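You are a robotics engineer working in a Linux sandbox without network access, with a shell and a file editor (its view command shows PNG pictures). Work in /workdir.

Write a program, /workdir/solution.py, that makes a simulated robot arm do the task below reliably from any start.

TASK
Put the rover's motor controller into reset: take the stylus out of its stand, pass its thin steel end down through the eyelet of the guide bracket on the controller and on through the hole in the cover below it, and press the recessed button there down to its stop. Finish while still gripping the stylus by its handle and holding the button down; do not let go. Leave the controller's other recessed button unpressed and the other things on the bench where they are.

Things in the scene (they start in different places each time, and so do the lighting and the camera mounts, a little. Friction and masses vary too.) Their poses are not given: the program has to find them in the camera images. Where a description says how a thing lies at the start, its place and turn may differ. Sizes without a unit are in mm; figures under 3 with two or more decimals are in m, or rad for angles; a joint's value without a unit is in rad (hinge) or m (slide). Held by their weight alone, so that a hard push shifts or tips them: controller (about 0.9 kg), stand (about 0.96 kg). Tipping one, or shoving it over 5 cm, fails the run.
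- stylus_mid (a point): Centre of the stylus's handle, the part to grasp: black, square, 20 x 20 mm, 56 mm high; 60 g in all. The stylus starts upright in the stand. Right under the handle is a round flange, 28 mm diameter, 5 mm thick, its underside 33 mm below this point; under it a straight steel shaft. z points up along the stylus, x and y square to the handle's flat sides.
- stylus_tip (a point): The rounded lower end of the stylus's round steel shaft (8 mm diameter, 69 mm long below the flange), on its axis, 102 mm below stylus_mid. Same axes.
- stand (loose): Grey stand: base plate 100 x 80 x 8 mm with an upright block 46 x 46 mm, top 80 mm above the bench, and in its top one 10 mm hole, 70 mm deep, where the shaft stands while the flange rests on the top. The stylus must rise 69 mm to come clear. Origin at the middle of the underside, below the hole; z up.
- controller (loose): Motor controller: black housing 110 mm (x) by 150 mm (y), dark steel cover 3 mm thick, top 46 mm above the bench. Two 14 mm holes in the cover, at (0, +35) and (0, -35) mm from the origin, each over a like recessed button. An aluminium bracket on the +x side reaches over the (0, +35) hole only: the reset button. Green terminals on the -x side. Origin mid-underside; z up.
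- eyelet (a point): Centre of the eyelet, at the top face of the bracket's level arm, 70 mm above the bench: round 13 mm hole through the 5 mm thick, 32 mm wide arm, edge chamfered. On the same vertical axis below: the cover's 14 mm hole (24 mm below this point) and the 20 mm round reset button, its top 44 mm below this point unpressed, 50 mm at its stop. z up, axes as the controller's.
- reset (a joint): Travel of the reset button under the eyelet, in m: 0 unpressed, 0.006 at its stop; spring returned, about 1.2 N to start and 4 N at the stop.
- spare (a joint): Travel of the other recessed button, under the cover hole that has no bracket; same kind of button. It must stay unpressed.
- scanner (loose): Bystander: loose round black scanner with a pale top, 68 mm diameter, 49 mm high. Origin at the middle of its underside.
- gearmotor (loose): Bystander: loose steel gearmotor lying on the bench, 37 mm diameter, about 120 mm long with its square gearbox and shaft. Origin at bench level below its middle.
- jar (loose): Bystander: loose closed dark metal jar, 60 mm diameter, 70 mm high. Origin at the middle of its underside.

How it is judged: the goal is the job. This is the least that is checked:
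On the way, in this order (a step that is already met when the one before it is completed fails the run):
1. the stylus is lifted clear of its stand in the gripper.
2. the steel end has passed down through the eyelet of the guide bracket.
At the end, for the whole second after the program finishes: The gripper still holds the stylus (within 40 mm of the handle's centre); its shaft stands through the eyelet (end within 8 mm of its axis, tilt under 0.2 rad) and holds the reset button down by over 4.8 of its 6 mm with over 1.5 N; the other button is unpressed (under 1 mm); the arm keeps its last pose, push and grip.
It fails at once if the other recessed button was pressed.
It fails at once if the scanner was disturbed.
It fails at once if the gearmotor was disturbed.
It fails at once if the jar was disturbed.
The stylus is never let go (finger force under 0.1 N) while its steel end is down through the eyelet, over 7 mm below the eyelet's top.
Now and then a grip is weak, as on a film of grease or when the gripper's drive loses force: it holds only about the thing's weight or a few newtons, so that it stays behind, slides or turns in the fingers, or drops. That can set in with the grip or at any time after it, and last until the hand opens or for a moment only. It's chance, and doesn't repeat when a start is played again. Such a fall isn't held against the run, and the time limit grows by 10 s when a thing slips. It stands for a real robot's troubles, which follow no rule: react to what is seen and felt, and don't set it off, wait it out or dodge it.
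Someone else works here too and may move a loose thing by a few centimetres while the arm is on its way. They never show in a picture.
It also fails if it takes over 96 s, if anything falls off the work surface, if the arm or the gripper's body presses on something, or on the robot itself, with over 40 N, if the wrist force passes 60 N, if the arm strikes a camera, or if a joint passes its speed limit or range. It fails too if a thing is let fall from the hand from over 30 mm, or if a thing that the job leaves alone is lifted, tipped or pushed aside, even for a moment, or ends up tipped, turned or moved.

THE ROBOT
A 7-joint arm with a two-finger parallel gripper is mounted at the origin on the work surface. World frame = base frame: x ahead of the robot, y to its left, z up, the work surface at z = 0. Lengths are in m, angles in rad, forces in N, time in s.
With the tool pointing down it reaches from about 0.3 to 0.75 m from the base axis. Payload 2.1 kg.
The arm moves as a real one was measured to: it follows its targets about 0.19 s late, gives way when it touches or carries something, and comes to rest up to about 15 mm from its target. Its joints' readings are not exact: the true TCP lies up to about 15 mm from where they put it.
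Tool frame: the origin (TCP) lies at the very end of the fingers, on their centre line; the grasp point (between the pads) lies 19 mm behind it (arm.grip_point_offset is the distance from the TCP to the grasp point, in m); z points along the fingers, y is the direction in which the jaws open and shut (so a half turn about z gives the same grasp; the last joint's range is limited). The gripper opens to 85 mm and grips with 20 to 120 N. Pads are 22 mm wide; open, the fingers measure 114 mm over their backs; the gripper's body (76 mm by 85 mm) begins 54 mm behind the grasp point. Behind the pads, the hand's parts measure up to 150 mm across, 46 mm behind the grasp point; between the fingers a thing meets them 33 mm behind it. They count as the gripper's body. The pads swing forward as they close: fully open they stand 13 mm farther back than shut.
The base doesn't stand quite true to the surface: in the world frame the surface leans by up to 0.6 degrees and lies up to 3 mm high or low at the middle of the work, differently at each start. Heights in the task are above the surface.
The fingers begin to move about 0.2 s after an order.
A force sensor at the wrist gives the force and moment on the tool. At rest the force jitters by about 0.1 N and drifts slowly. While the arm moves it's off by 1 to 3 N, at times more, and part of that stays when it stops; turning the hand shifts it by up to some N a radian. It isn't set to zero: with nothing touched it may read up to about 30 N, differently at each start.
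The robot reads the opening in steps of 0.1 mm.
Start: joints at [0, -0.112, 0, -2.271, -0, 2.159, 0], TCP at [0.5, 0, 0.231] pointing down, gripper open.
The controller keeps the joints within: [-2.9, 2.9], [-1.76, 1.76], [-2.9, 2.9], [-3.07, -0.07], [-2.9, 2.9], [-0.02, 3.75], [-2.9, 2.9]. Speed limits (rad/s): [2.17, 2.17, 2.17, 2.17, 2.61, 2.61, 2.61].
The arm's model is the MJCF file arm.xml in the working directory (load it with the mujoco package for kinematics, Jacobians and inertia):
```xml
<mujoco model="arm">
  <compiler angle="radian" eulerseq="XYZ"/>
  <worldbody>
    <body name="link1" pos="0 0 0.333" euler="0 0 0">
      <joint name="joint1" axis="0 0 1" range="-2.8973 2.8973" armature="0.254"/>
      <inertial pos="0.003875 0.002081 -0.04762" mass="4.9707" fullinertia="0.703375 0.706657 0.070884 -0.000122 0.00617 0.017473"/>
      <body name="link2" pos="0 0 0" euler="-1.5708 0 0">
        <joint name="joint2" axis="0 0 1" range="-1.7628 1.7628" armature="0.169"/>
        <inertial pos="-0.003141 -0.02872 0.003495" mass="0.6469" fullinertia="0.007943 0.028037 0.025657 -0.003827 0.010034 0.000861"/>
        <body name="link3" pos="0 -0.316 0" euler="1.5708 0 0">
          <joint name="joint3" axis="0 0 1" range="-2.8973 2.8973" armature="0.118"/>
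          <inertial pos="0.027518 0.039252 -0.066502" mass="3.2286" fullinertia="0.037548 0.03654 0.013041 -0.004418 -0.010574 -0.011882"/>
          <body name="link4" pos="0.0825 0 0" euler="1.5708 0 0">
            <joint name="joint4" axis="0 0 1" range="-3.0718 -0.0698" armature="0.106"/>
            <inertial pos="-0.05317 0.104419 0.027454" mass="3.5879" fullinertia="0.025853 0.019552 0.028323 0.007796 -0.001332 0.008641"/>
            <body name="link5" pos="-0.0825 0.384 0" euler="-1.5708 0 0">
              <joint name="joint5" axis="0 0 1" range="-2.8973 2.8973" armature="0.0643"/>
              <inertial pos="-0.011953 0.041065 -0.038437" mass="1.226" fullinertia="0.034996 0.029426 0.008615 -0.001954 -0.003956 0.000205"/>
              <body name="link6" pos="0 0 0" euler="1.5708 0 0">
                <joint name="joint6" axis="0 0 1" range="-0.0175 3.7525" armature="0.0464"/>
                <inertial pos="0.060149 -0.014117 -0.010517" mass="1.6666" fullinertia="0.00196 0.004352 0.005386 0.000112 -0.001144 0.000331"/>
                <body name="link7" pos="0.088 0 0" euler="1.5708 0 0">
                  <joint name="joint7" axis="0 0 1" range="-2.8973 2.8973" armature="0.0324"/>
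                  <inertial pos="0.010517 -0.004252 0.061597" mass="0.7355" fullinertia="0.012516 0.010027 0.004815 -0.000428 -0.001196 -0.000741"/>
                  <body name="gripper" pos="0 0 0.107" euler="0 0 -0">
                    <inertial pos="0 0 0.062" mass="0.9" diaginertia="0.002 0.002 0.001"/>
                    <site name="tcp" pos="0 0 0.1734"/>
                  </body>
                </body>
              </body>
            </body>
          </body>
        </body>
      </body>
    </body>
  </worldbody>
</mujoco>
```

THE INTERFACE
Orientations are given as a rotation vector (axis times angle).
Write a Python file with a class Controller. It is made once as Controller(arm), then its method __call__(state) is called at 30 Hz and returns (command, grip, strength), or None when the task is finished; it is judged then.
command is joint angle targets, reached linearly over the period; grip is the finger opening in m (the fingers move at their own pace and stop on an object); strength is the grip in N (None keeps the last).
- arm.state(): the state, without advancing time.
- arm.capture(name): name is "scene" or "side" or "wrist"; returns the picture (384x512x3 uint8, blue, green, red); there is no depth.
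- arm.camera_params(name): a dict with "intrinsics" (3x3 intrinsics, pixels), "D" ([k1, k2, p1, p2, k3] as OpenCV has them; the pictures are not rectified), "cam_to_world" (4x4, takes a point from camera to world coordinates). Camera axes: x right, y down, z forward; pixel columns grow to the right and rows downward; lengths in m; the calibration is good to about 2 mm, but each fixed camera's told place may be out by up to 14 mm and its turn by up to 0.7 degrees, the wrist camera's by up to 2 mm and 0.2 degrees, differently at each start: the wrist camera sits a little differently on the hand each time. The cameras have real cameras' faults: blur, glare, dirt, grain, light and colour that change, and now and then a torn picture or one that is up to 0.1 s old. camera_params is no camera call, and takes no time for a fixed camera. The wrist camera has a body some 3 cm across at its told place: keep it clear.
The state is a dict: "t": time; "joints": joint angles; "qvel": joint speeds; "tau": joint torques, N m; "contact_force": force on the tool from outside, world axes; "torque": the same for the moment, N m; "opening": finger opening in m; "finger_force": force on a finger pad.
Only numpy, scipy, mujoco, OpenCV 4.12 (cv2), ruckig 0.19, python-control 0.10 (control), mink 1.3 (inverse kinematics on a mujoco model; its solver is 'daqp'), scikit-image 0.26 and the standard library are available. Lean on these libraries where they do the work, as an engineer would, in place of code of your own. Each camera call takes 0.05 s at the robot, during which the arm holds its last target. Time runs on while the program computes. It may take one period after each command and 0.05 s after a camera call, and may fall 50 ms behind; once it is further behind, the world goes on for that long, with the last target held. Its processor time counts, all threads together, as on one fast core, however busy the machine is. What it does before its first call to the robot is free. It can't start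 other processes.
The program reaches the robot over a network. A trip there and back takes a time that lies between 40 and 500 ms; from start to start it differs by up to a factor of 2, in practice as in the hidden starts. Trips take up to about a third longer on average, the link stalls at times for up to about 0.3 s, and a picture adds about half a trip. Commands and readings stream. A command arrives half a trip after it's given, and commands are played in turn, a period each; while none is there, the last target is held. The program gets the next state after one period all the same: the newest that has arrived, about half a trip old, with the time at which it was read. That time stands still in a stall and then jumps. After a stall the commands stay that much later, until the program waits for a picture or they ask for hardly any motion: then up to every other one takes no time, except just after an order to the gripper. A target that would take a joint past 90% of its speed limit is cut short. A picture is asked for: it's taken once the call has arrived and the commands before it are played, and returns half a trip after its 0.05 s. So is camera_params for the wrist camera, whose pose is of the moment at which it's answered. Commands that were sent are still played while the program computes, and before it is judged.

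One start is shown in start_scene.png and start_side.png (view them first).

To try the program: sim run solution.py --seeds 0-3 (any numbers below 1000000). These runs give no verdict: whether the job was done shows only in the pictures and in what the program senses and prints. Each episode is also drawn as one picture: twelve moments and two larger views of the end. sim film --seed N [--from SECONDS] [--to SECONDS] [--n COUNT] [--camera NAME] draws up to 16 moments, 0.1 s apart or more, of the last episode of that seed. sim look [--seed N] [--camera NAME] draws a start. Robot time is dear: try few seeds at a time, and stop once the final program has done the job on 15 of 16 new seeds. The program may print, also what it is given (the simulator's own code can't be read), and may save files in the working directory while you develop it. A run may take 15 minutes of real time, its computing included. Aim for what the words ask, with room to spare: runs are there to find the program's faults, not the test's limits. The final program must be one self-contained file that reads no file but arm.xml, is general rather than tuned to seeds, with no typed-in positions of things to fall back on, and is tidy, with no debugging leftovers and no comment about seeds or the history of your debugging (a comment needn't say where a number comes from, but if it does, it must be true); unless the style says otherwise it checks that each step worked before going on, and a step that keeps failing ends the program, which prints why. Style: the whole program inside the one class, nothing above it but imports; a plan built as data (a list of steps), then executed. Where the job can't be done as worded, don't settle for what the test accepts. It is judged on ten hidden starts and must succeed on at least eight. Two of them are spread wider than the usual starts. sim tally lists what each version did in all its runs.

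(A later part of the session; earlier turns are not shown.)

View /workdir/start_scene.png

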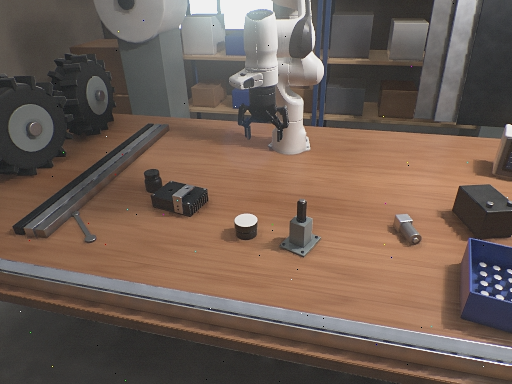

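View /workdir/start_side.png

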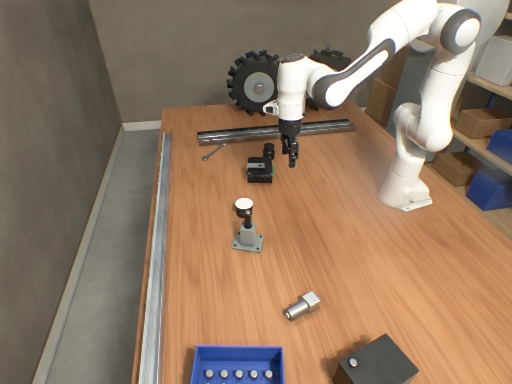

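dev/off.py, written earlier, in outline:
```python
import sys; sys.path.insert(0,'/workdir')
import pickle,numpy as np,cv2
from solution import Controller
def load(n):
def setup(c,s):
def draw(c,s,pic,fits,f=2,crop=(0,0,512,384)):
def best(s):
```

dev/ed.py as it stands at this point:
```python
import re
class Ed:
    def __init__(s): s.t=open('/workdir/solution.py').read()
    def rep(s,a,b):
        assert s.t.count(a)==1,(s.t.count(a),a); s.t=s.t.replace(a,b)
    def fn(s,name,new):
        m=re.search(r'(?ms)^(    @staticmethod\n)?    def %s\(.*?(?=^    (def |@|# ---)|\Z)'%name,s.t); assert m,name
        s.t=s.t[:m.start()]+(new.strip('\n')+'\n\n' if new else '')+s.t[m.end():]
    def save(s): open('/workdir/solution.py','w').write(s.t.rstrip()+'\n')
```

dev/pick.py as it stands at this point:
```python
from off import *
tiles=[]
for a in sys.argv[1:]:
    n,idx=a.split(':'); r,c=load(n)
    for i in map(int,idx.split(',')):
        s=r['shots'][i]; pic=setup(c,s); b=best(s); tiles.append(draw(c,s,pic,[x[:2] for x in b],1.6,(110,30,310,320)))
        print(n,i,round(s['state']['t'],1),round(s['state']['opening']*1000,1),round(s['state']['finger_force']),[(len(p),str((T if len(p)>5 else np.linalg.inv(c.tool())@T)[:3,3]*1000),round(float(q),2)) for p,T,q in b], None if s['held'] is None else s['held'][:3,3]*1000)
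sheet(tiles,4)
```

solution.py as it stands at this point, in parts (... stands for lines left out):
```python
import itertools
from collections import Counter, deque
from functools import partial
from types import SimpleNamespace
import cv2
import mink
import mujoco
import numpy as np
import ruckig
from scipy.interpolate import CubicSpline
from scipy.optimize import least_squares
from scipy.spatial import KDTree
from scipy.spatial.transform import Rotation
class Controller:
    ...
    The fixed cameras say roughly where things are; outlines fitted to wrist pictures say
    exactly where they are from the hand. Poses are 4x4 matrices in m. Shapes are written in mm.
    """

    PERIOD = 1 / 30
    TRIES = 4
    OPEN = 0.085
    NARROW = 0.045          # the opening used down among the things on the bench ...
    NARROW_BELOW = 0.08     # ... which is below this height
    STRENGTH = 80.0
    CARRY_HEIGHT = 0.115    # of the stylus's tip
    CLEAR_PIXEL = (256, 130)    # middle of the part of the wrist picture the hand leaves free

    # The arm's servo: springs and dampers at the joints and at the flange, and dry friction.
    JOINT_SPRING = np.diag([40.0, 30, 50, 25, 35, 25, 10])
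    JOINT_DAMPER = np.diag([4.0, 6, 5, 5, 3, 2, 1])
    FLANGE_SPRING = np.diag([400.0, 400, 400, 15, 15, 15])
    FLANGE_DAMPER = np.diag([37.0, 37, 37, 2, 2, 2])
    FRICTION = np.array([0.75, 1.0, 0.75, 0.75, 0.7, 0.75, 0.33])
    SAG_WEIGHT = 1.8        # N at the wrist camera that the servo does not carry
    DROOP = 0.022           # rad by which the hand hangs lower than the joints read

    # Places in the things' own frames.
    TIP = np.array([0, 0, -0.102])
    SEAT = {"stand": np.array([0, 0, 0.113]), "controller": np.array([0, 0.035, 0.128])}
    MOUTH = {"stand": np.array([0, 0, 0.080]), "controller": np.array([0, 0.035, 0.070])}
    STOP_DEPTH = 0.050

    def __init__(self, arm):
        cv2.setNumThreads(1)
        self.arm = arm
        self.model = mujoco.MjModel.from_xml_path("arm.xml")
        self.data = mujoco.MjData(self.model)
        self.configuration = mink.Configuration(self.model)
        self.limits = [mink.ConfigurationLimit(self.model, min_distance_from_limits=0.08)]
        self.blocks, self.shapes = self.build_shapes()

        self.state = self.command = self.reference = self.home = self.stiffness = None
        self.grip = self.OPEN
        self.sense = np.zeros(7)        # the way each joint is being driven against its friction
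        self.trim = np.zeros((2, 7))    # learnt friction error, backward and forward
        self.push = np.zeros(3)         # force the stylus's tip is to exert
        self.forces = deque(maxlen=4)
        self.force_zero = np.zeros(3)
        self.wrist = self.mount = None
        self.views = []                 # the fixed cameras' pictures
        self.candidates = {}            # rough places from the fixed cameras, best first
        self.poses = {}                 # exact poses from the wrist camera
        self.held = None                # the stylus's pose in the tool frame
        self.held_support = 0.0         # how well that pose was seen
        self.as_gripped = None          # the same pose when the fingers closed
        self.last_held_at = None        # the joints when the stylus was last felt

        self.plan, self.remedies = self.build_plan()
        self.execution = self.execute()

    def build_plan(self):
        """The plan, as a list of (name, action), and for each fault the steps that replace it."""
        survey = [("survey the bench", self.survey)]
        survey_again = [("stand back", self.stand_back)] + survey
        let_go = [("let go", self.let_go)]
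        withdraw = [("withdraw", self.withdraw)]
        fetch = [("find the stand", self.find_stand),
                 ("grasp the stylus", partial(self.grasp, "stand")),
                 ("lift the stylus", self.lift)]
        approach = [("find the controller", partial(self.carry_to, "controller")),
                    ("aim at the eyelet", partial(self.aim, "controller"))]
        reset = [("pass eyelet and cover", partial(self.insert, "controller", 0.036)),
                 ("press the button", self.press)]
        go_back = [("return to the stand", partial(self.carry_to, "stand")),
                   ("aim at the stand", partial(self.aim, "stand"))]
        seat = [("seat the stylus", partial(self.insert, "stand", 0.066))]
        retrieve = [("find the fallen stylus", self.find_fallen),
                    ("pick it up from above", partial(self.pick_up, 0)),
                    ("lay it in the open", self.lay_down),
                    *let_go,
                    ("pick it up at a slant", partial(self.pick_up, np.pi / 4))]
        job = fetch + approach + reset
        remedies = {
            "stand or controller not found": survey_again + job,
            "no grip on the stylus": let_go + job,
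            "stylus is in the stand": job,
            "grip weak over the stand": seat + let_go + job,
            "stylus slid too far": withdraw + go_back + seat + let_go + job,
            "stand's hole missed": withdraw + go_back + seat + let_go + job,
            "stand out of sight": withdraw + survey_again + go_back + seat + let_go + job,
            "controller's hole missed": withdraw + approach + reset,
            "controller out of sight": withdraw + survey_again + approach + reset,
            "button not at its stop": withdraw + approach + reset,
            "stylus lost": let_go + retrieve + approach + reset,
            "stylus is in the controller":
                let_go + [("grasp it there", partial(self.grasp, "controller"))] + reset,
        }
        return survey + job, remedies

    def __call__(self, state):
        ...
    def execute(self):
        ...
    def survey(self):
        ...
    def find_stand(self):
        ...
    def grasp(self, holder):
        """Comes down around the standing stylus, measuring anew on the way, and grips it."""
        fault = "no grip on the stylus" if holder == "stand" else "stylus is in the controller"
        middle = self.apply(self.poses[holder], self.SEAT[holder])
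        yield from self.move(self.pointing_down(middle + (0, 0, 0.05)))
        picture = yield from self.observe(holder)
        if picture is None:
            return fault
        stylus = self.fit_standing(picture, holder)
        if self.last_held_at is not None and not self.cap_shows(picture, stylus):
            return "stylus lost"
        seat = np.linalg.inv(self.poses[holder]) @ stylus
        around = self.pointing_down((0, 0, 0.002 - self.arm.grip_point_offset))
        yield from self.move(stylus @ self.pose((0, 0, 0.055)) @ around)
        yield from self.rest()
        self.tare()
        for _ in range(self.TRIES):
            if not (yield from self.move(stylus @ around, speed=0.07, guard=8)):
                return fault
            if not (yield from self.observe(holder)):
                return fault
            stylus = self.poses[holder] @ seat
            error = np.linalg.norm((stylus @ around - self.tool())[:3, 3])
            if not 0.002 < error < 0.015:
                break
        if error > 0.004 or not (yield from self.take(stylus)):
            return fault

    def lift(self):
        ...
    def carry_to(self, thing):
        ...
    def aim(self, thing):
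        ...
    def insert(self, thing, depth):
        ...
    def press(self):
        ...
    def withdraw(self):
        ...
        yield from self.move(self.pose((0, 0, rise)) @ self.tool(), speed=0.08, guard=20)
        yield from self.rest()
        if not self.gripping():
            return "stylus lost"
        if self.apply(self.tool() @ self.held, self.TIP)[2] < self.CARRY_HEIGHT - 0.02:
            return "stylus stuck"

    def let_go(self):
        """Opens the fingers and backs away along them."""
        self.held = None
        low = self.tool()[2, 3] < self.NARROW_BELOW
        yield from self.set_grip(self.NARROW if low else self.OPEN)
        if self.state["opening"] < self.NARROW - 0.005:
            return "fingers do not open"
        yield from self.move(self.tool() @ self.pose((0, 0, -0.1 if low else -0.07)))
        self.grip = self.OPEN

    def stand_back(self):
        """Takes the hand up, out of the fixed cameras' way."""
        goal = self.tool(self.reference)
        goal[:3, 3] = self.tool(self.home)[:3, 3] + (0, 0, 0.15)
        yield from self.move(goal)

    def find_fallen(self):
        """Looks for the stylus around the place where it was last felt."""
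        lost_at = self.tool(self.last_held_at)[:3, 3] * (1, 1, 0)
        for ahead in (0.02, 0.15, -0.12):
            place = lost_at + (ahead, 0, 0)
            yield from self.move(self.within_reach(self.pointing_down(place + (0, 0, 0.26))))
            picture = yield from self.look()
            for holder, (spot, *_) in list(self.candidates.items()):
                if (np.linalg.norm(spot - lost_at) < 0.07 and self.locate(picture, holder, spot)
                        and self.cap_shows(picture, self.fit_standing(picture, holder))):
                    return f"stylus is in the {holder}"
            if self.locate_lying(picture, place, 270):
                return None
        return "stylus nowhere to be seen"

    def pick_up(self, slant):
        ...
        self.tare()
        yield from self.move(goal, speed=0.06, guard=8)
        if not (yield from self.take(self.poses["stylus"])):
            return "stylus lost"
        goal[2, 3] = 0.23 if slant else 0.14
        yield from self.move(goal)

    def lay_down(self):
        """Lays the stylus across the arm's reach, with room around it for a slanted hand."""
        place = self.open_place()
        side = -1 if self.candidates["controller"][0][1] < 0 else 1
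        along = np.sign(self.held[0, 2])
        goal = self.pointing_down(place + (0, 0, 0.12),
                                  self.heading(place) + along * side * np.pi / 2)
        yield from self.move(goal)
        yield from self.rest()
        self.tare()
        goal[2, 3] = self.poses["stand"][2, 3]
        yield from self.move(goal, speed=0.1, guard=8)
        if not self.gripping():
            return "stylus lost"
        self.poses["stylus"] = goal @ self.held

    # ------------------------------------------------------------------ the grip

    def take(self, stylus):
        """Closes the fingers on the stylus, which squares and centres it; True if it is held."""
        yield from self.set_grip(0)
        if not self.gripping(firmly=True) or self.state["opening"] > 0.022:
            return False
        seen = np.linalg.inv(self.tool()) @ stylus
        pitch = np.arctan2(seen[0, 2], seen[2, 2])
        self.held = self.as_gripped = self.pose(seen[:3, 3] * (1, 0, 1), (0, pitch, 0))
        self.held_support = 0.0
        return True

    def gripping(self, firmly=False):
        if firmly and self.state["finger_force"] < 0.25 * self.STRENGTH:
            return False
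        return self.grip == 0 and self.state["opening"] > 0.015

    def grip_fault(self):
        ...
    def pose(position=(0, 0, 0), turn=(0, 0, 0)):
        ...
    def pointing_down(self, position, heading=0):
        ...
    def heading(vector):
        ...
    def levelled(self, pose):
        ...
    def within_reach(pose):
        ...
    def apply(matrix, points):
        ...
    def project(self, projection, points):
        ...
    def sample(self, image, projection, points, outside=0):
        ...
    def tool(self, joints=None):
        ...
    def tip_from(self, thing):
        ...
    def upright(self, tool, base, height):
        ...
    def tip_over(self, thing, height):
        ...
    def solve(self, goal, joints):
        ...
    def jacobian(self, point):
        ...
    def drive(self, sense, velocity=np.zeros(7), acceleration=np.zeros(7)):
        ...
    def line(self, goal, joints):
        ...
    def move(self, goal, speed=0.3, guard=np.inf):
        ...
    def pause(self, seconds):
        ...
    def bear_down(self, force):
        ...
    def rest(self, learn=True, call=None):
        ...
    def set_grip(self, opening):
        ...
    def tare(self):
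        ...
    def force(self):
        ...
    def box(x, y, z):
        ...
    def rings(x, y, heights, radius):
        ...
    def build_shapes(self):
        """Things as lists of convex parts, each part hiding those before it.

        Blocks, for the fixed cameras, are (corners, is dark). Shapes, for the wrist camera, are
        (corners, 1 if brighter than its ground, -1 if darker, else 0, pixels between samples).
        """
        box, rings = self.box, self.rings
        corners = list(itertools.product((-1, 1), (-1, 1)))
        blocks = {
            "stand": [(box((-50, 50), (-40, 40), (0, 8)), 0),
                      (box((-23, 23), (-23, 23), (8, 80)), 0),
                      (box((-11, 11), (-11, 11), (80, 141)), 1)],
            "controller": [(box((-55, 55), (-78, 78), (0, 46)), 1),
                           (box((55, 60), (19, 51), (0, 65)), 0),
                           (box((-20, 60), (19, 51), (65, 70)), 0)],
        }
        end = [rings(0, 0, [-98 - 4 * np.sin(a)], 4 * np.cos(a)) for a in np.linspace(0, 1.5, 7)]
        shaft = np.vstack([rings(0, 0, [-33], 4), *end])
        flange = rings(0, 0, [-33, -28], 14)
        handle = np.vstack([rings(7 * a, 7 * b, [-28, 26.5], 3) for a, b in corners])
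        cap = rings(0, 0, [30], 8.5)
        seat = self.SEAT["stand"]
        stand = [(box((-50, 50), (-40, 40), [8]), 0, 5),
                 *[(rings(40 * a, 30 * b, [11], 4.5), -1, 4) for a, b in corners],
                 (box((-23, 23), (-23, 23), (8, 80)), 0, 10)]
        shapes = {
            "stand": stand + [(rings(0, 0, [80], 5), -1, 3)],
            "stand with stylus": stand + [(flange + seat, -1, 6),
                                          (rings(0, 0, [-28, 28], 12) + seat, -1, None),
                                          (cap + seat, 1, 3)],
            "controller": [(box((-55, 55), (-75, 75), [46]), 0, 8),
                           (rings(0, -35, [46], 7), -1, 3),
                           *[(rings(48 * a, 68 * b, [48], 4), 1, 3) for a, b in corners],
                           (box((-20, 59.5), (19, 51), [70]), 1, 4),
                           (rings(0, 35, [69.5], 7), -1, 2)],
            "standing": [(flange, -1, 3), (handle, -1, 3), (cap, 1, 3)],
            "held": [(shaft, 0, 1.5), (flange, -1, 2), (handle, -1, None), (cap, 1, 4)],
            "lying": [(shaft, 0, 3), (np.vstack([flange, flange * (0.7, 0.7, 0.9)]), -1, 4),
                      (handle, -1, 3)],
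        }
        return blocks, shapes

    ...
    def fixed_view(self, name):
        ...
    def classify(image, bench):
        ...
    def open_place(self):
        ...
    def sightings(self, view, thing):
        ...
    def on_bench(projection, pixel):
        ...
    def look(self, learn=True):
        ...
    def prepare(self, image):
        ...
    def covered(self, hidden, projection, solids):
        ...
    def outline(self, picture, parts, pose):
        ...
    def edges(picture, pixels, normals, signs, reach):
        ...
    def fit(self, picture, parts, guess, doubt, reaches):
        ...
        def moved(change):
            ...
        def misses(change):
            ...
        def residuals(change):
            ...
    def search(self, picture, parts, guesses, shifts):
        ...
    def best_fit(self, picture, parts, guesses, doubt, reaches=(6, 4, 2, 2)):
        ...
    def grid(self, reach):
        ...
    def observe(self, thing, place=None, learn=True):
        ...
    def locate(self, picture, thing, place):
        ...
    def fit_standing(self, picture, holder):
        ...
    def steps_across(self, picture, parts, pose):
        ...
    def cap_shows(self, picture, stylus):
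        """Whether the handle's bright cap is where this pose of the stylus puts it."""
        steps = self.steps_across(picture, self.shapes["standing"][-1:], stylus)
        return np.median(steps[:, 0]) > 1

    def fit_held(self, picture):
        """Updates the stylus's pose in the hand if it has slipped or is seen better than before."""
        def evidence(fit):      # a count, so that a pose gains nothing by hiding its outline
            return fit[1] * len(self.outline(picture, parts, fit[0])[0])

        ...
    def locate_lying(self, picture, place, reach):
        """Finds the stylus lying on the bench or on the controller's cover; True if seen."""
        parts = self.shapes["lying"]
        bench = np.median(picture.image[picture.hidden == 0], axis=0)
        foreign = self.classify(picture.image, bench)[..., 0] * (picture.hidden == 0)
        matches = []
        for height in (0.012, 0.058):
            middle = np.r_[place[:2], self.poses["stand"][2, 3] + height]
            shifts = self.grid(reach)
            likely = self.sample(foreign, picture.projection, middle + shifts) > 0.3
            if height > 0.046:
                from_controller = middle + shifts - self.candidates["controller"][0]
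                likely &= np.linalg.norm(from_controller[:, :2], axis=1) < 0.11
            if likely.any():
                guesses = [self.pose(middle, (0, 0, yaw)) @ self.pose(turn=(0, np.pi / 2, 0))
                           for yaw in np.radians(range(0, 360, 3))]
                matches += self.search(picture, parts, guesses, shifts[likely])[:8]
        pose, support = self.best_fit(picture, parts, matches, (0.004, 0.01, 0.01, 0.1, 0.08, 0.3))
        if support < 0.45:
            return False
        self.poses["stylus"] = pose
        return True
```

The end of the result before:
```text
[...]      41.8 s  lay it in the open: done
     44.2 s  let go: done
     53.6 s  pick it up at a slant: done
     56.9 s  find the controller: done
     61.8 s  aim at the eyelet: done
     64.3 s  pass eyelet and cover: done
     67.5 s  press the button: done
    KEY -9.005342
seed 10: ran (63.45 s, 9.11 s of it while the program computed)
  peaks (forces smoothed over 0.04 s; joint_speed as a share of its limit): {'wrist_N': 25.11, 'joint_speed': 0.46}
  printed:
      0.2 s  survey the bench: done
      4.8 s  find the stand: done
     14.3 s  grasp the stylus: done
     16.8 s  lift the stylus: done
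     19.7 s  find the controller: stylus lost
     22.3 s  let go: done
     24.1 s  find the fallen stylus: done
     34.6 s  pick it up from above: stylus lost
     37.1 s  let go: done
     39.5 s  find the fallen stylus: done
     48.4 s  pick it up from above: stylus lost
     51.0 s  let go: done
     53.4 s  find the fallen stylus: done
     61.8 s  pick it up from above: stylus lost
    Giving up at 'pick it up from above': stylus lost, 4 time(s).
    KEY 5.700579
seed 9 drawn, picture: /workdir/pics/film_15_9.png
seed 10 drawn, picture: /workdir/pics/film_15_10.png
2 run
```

```bash
cd /workdir; sed -i 's/1.6,(110,30,310,320)/1/' dev/pick.py; python dev/pick.py d_s9:6,7,8,9,10,11,12,15,17 d_s10:5,6,7,8,9,10,11
```

View /workdir/dev/v.png

View /workdir/pics/film_15_9.png

```text
d_s9 6 24.7 85.0 0 [(8, '[499.7  133.11   5.35]', 0.89), (3, '[-11.94  -4.03 239.27]', 0.62)] None
d_s9 7 30.2 85.0 0 [(3, '[ 39.98 -11.04  94.69]', 0.54)] None
d_s9 8 32.8 45.0 0 [(3, '[ 8.89 -0.14 37.04]', 0.59)] None
d_s9 9 46.1 85.0 0 [(3, '[ 25.22   4.92 138.81]', 0.83)] None
d_s9 10 49.0 45.0 0 [(3, '[16.2  -3.22 44.42]', 0.83)] None
d_s9 11 56.9 18.2 81 [(4, '[ 3.83 -1.33 -6.11]', 0.73), (8, '[473.85 106.25  -3.63]', 0.59)] [ 5.33 -0.   -5.3 ]
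d_s9 12 59.9 18.2 81 [(4, '[ 4.18 -1.39 -6.94]', 0.77), (8, '[472.95 115.04   0.63]', 0.78)] [ 3.83 -1.33 -6.11]
d_s9 15 66.4 18.2 81 [(3, '[ 4.85 -1.71 -5.47]', 0.7), (8, '[471.75 115.46   1.06]', 0.63)] [ 4.5  -1.59 -6.46]
Traceback (most recent call last):
  File "/workdir/dev/pick.py", line 6, in <module>
    s=r['shots'][i]; pic=setup(c,s); b=best(s); tiles.append(draw(c,s,pic,[x[:2] for x in b],1))
      ~~~~~~~~~~^^^
IndexError: list index out of range
```

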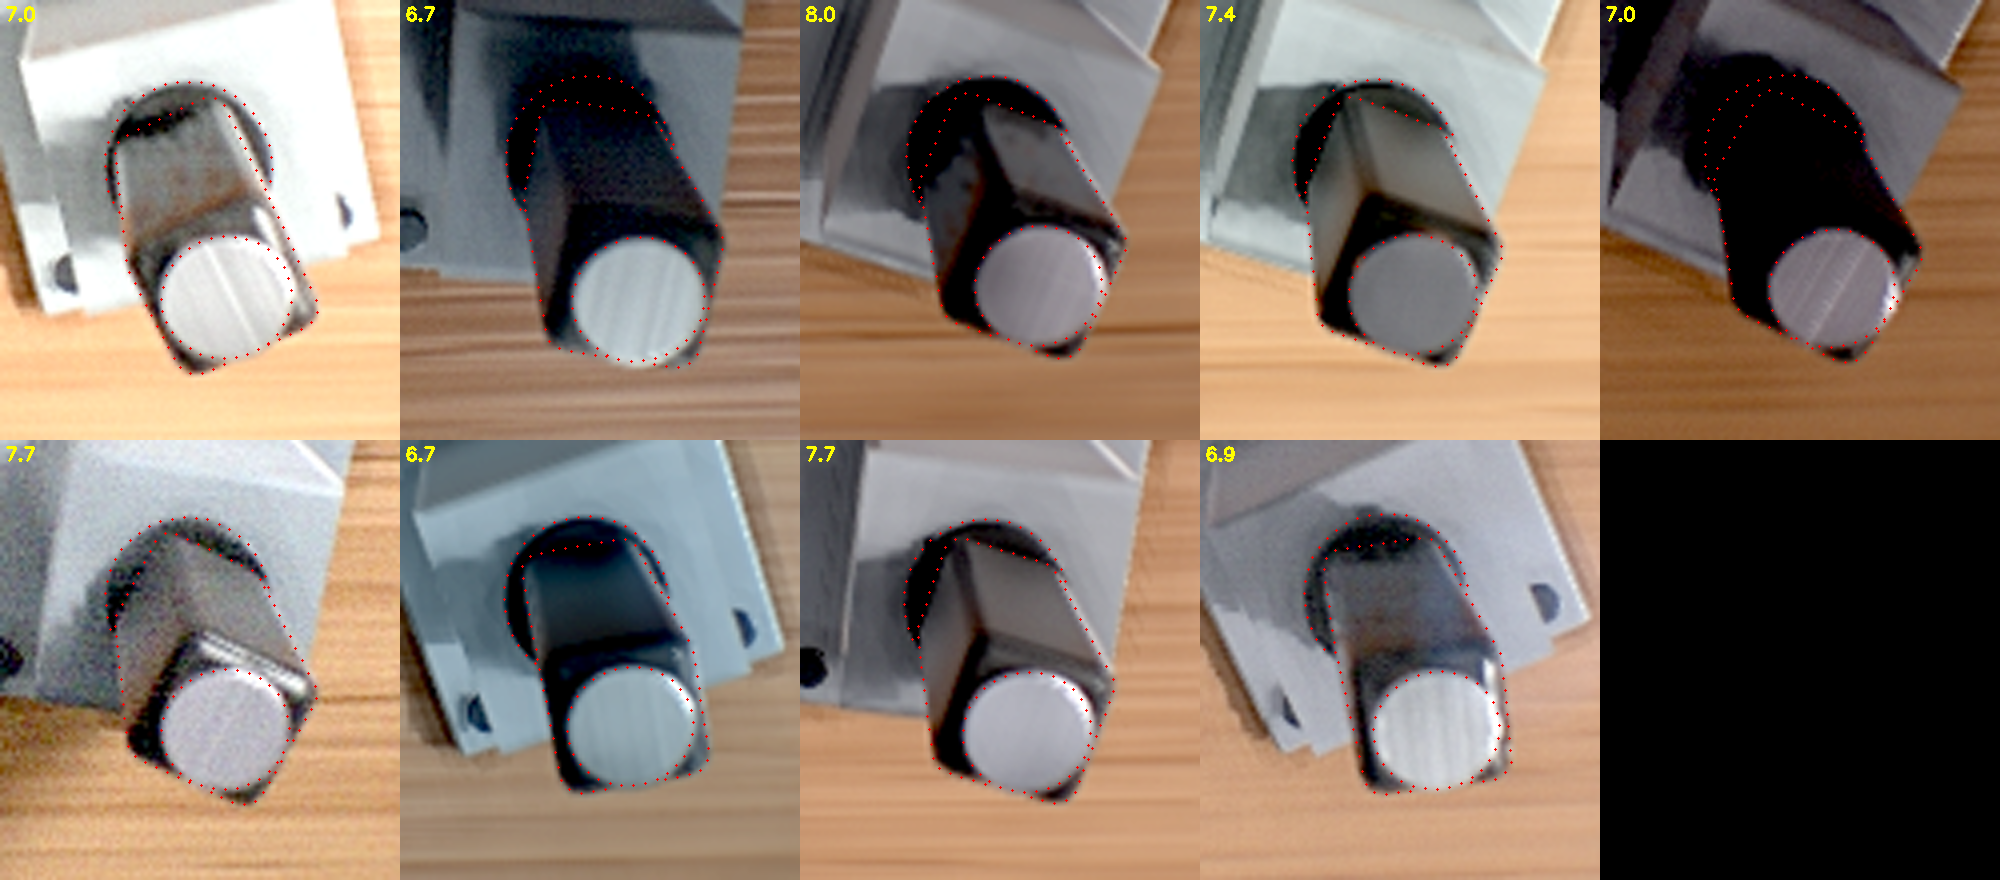

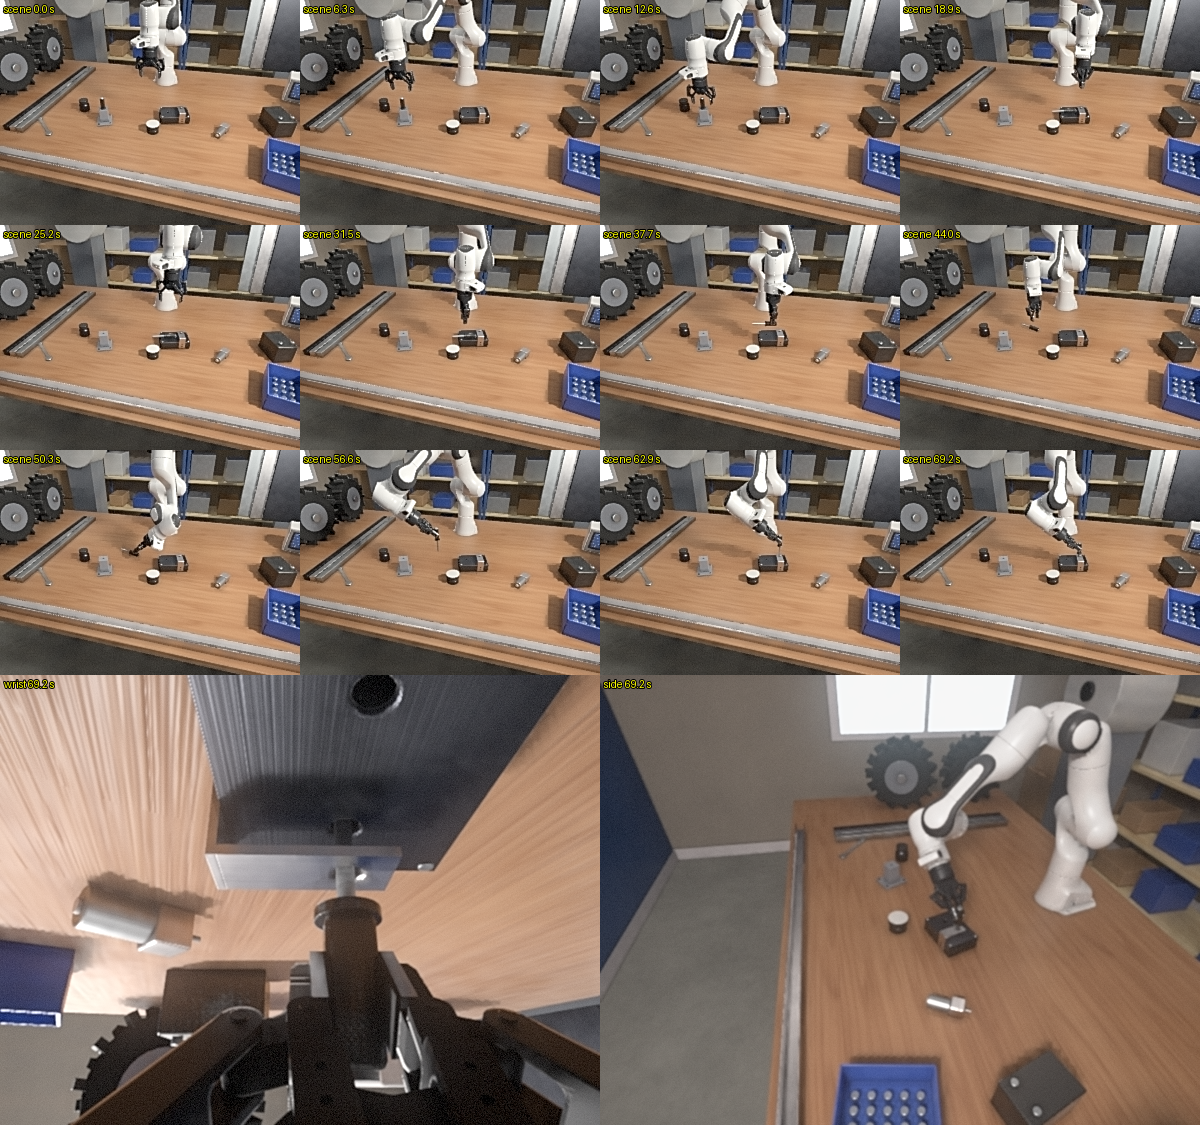

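```bash
cd /workdir; python dev/pick.py d_s9:6,7,9,10,12 d_s10:5,6,7,8,9,10,11; python - <<'E'
import sys; sys.path.insert(0,'dev')
from off import *
for n in('d_s9','d_s10'):
    r,c=load(n); F=np.array([s['contact_force'] for s,_,_ in r['log']]); F-=F[0]
    print([(round(s['t'],1),round(s['opening']*1000),f.round().tolist()) for (s,_,_),f in zip(r['log'],F) if np.linalg.norm(f)>13][::6])
E
```

View /workdir/dev/v.png

```text
d_s9 6 24.7 85.0 0 [(8, '[499.7  133.11   5.35]', 0.89), (3, '[-11.94  -4.03 239.27]', 0.62)] None
d_s9 7 30.2 85.0 0 [(3, '[ 39.98 -11.04  94.69]', 0.54)] None
d_s9 9 46.1 85.0 0 [(3, '[ 25.22   4.92 138.81]', 0.83)] None
d_s9 10 49.0 45.0 0 [(3, '[16.2  -3.22 44.42]', 0.83)] None
d_s9 12 59.9 18.2 81 [(4, '[ 4.18 -1.39 -6.94]', 0.77), (8, '[472.95 115.04   0.63]', 0.78)] [ 3.83 -1.33 -6.11]
d_s10 5 19.7 0.0 0 [] [ -0.19   0.69 -17.1 ]
d_s10 6 24.1 85.0 0 [(8, '[ 533.45 -155.96    7.32]', 0.89), (3, '[ 59.54 -47.85 242.51]', 0.67)] None
d_s10 7 28.7 85.0 0 [(3, '[ 31.68  -0.99 138.8 ]', 0.77)] None
d_s10 8 31.5 45.0 0 [(3, '[-2.94  1.04 42.52]', 0.81)] None
d_s10 9 39.5 85.0 0 [(3, '[-23.67   4.49 240.64]', 0.82)] None
d_s10 10 42.6 85.0 0 [(3, '[ 30.7    1.03 139.53]', 0.86)] None
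d_s10 11 45.4 45.0 0 [(3, '[-2.93  0.65 42.66]', 0.86)] None
[(41.6, 17, [-21.0, 7.0, 71.0])]
[(32.9, 45, [-3.0, -1.0, 13.0]), (33.1, 45, [-4.0, -1.0, 17.0]), (33.3, 45, [-6.0, -1.0, 25.0]), (46.9, 45, [-3.0, -0.0, 16.0]), (47.1, 45, [-4.0, -0.0, 21.0]), (60.8, 45, [-5.0, -1.0, 16.0])]
```

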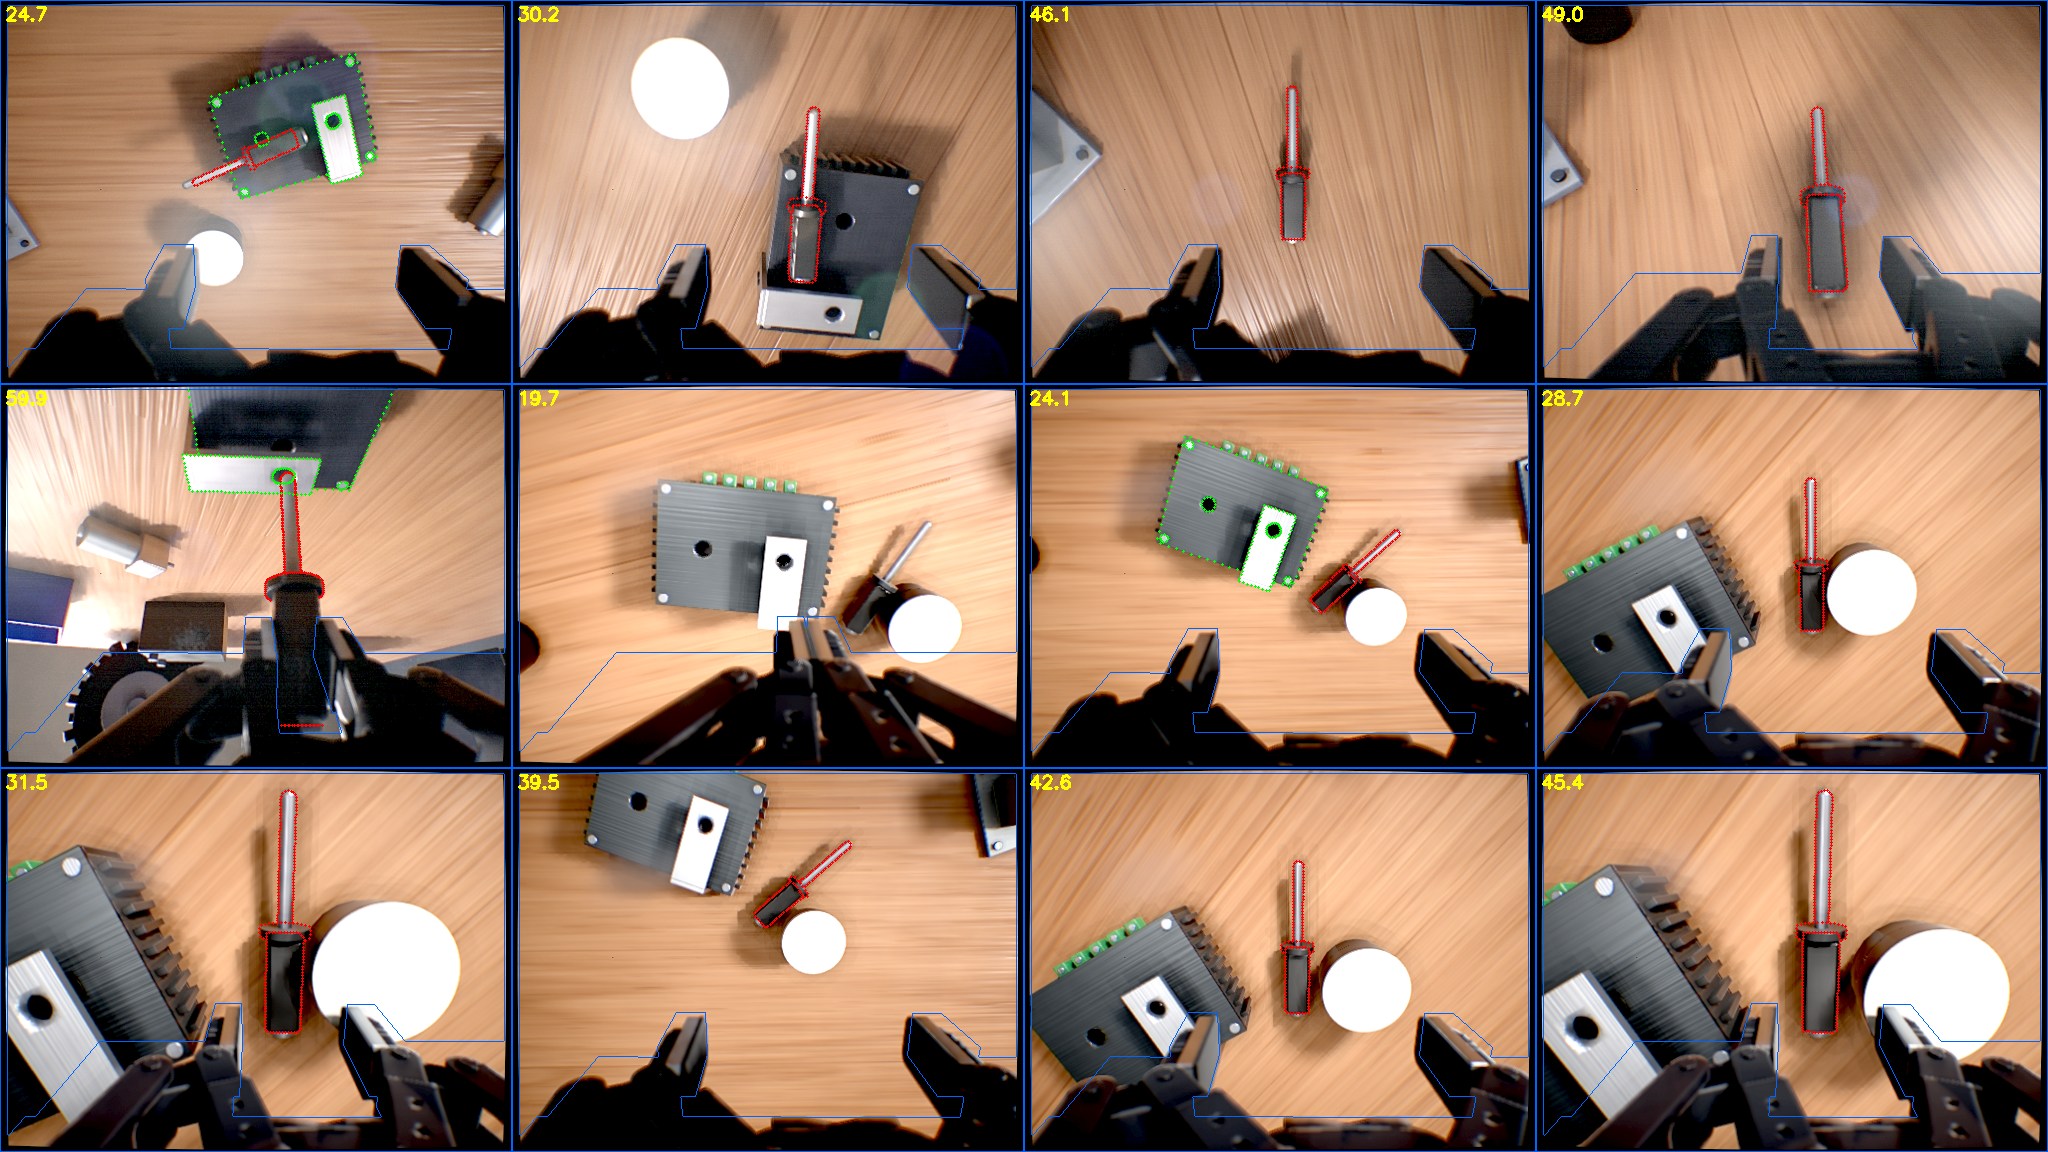

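```bash
cd /workdir/dev; python - <<'E'
from ed import Ed
e=Ed()
e.rep('''"lying": [(shaft, 0, 3), (np.vstack([flange, flange * (0.7, 0.7, 0.9)]), -1, 4),
                      (handle, -1, 3)],''','''"lying": [(shaft, 0, 3), (flange, -1, 4), (handle, -1, 3)],''')
e.rep('partial(self.pick_up, 0)','self.pick_from_above')
e.rep('partial(self.pick_up, np.pi / 4)','self.pick_at_slant')
e.fn('pick_up','''
    def pick_from_above(self):
        """Lifts the lying stylus by its handle or, if that is hemmed in, by its shaft."""
        picture = yield from self.view_lying()
        if picture is None:
            return "stylus lost"
        for hold in self.HOLDS:
            if hold not in self.blocked_holds and self.room_for_fingers(picture, *hold):
                along, width = hold
                fault = yield from self.pick_up(along, width, self.pose((0, 0, 0.007)), 0.14)
                if fault == "fingers blocked":
                    self.blocked_holds.add(hold)
                return fault
        return "no room for the fingers around the fallen stylus"

    def pick_at_slant(self):
        """Grips the lying handle at 45 degrees, so that a quarter turn stands the stylus up."""
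        if (yield from self.view_lying()) is None:
            return "stylus lost"
        slant = self.pose(turn=(0, -np.pi / 4, 0))
        return (yield from self.pick_up(-0.008, self.HANDLE, slant, 0.23))

    def view_lying(self):
        """Measures the lying stylus from above, from its tip's side if the wrist turns so far."""
        middle, axis = self.poses["stylus"][:3, 3], self.poses["stylus"][:3, 2]
        side = 1 if np.cos(self.heading(axis) - self.heading(middle)) > -0.75 else -1
        above = self.pointing_down(middle - 0.035 * axis + (0, 0, 0.14), self.heading(side * axis))
        yield from self.move(self.within_reach(above @ self.pose((0.015, 0, 0))))
        picture = yield from self.look()
        return picture if self.locate_lying(picture, middle, 60) else None

    def pick_up(self, along, width, offset, height):
        """Grips the lying stylus at a place along its axis and raises the hand to the height."""
        stylus = self.poses["stylus"]
        axis = stylus[:3, 2] * np.sign(stylus[:3, 2] @ self.tool()[:3, 0])
        hand, _ = Rotation.align_vectors([axis, (0, 0, -1)], [(1, 0, 0), (0, 0, 1)], [np.inf, 1])
        goal = self.pose(self.apply(stylus, np.array([0, 0, along])), hand.as_rotvec()) @ offset
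        if not 0.27 < np.linalg.norm(goal[:2, 3]) < 0.79:
            return "stylus out of reach"
        self.grip = width + self.LEEWAY
        yield from self.move(goal @ self.pose((0, 0, -0.07)))
        picture = yield from self.look()
        if self.locate_lying(picture, stylus[:3, 3], 30):
            goal[:3, 3] += (self.poses["stylus"] - stylus)[:3, 3]
        self.tare()
        yield from self.move(goal, speed=0.045, guard=5)
        yield from self.rest(learn=False)
        if np.linalg.norm((goal - self.tool())[:3, 3]) > 0.008:
            return "fingers blocked"
        if not (yield from self.take(self.poses["stylus"], width)):
            return "stylus lost"
        goal[2, 3] = height
        yield from self.move(goal)
        return None if self.gripping() else "stylus lost"
''')
e.fn('lay_down','''
    def lay_down(self):
        """Lays the stylus across the arm's reach, with room around it for a slanted hand."""
        place = self.open_place()
        side = -1 if self.candidates["controller"][0][1] < 0 else 1
        heading = self.heading(place) + np.sign(self.held[0, 2]) * side * np.pi / 2
        goal = self.pointing_down(place, heading) @ self.pose((-self.held[0, 3], 0, 0))
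        goal[2, 3] = self.poses["stand"][2, 3] + 0.002
        yield from self.move(self.pose((0, 0, 0.12)) @ goal)
        yield from self.move(self.pose((0, 0, 0.025)) @ goal)
        yield from self.rest()
        self.tare()
        yield from self.move(goal, speed=0.025, guard=5)
        if not self.gripping():
            return "stylus lost"
        self.poses["stylus"] = goal @ self.held
        self.blocked_holds.clear()
''')
e.rep("def take(self, stylus):","def take(self, stylus, width):")
e.rep("self.take(stylus))","self.take(stylus, self.HANDLE))")
e.rep('''        yield from self.set_grip(0)
        if not self.gripping(firmly=True) or self.state["opening"] > 0.022:''','''        self.width = width
        yield from self.set_grip(0)
        if not self.gripping(firmly=True) or self.state["opening"] > width + 0.002:''')
e.rep('self.state["opening"] > 0.015','self.state["opening"] > 0.6 * self.width')
e.rep('''    NARROW = 0.045          # the opening used down among the things on the bench ...
    NARROW_BELOW = 0.08     # ... which is below this height
''','''    LEEWAY = 0.02           # how much wider than the stylus the fingers open near the bench
''')
e.rep('''    STOP_DEPTH = 0.050
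''','''    STOP_DEPTH = 0.050
    HANDLE, SHAFT = 0.020, 0.008
    # Where a fallen stylus may be picked up, best first: (place along its axis, width there).
    HOLDS = [(0, HANDLE), (0.016, HANDLE), (-0.052, SHAFT), (-0.068, SHAFT), (-0.084, SHAFT)]
''')
e.rep('''        self.grip = self.OPEN
        self.sense''','''        self.grip = self.OPEN
        self.width = self.HANDLE        # of what the fingers close on
        self.sense''')
e.rep('''was last felt

''','''was last felt
        self.blocked_holds = set()

''')
e.fn('let_go','''
    def let_go(self):
        """Opens the fingers, only a little if down among other things, and backs away."""
        self.held = None
        low = self.tool()[2, 3] < 0.08
        yield from self.set_grip(self.width + self.LEEWAY if low else self.OPEN)
        if self.state["opening"] < self.width + self.LEEWAY / 2:
            return "fingers do not open"
        yield from self.move(self.tool() @ self.pose((0, 0, -0.12 if low else -0.07)))
        self.grip = self.OPEN
''')
e.rep('''            "stylus lost": let_go''','''            "fingers blocked": let_go + retrieve[1:] + approach + reset,
            "stylus lost": let_go''')
e.rep('''        bench = np.median(picture.image[picture.hidden == 0], axis=0)
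        foreign = self.classify(picture.image, bench)[..., 0] * (picture.hidden == 0)
''','''        foreign = self.not_bench(picture)
''')
e.rep('''        pose, support = self.best_fit(picture, parts, matches, (0.004, 0.01, 0.01, 0.1, 0.08, 0.3))
        if support < 0.45:
            return False
        self.poses["stylus"] = pose
        return True
''','''        doubt = (0.004, 0.01, 0.01, 0.1, 0.08, 0.3)
        fits = [self.fit(picture, parts, match, doubt, (6, 4, 2, 2)) for match in matches]
        for pose, support in sorted(fits, key=lambda fit: -fit[1]):
            if support > 0.45 and self.shaft_shows(picture, pose):
                self.poses["stylus"] = pose
                return True
        return False

    def not_bench(self, picture):
        bench = np.median(picture.image[picture.hidden == 0], axis=0)
        return self.classify(picture.image, bench)[..., 0] * (picture.hidden == 0)

    def room_for_fingers(self, picture, along, width):
        """Whether there is bare bench on both sides of the lying stylus at this place."""
        stylus = self.poses["stylus"]
        spot = self.apply(stylus, np.array([0, 0, along]))
        if spot[2] - self.poses["stand"][2, 3] > 0.04:      # it lies on top of something
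            return True
        across = np.outer((-1, 1), 500 * width + np.arange(8, 36, 3)).ravel()
        footprint = self.box(range(-14, 15, 4), across, [0])
        projection = picture.projection @ self.pose(spot, (0, 0, self.heading(stylus[:, 2])))
        return np.mean(self.sample(self.not_bench(picture), projection, footprint) > 0.8) < 0.06
''')
e.rep('''        return np.median(steps[:, 0]) > 1
''','''        return np.median(steps[:, 0]) > 1

    def shaft_shows(self, picture, stylus):
        """Whether a steel-coloured streak is where this pose of the stylus puts its shaft."""
        blue, _, red = self.steps_across(picture, self.shapes["lying"][:1], stylus).T
        return np.percentile(np.maximum(blue, blue - red), 30) > 0.6
''')
e.save()
E
cat > e.py <<'E'
from off import *
for n,idx in (('d_s9',range(6,11)),('d_s10',range(5,12)),('b_s9',range(0,14)),('b_s4',[0]),('a_s0',[0,1])):
    r,c=load(n)
    for i in idx:
        if i>=len(r['shots']): break
        s=r['shots'][i]; pic=setup(c,s); P=r['shots'][-1]['poses']; c.poses={k:P[k] for k in('stand','controller')}; c.candidates={k:[v[:3,3]*(1,1,0)] for k,v in c.poses.items()}
        vals=[]; o=Controller.shaft_shows
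        def sh(p,T):
            b,_,rr=c.steps_across(p,c.shapes['lying'][:1],T).T; vals.append(np.percentile(np.maximum(b,b-rr),30)); return o(c,p,T)
        c.shaft_shows=sh
        ok=c.locate_lying(pic,c.tool()[:3,3],200); caps=[]
        for h in('stand','controller'):
            if np.linalg.norm((c.candidates[h][0]-c.tool()[:3,3])[:2])<.12 and c.tool()[2,3]>.16 and c.locate(pic,h,c.candidates[h][0]):
                caps.append((h,round(float(np.median(c.steps_across(pic,c.shapes['standing'][-1:],c.fit_standing(pic,h))[:,0])),2)))
        print(n,i,ok,np.array(vals[:6]),[int(c.room_for_fingers(pic,*h)) for h in c.HOLDS] if ok else '',caps)
E
cd ..; python dev/e.py
```

```text
d_s9 6 True [3.01] [1, 1, 1, 1, 1] [('controller', 0.09)]
d_s9 7 True [5.12] [1, 1, 1, 1, 1] [('controller', 0.0)]
d_s9 8 True [4.07] [1, 1, 1, 1, 1] []
d_s9 9 True [3.91] [1, 1, 1, 1, 1] []
d_s9 10 True [3.29] [1, 1, 1, 1, 1] []
d_s10 5 True [-0.04  3.55] [0, 0, 1, 1, 1] [('controller', 0.0)]
d_s10 6 True [4.25] [0, 0, 1, 1, 1] [('controller', 0.74)]
d_s10 7 True [4.35] [0, 0, 1, 1, 1] []
d_s10 8 True [3.59] [0, 0, 1, 1, 1] []
d_s10 9 True [4.5] [0, 0, 1, 1, 1] []
d_s10 10 True [4.56] [0, 0, 1, 1, 1] []
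d_s10 11 True [3.54] [0, 0, 1, 1, 1] []
b_s9 0 False [-0.16]  [('stand', 5.64)]
b_s9 1 False [-0.19 -0.17 -0.18]  [('stand', 5.44)]
b_s9 2 False [-1.61]  []
b_s9 3 False [-0.01]  [('controller', -0.01)]
b_s9 4 False [-0.29 -0.21  0.05 -0.09]  []
b_s9 5 True [0.82] [1, 1, 0, 0, 0] [('controller', 0.34)]
b_s9 6 False [-0.33  0.02 -0.17  0.16 -0.4  -0.7 ]  [('controller', 0.15)]
b_s9 7 True [ 0.46 -0.95 -0.64 -0.28  0.88] [0, 0, 1, 0, 0] []
b_s9 8 True [-0.98  0.67] [1, 1, 1, 1, 0] []
b_s9 9 False [-0.37 -0.33 -0.26 -0.66 -0.18 -0.09]  [('controller', 0.39)]
b_s9 10 False [-0.97 -0.61 -0.24 -0.75 -0.72  0.48]  []
b_s9 11 False [-0.78 -0.47 -1.02 -0.68 -2.39 -0.59]  []
b_s9 12 False [-0.27 -0.29  0.24 -0.07 -0.03]  [('controller', 0.14)]
b_s9 13 False [-0.41 -0.41 -0.33 -0.37  0.2  -0.12]  [('controller', 0.17)]
b_s4 0 True [1.14] [0, 0, 0, 0, 0] [('stand', 7.12)]
a_s0 0 False []  [('stand', 4.98)]
a_s0 1 False []  [('stand', 6.38)]
```

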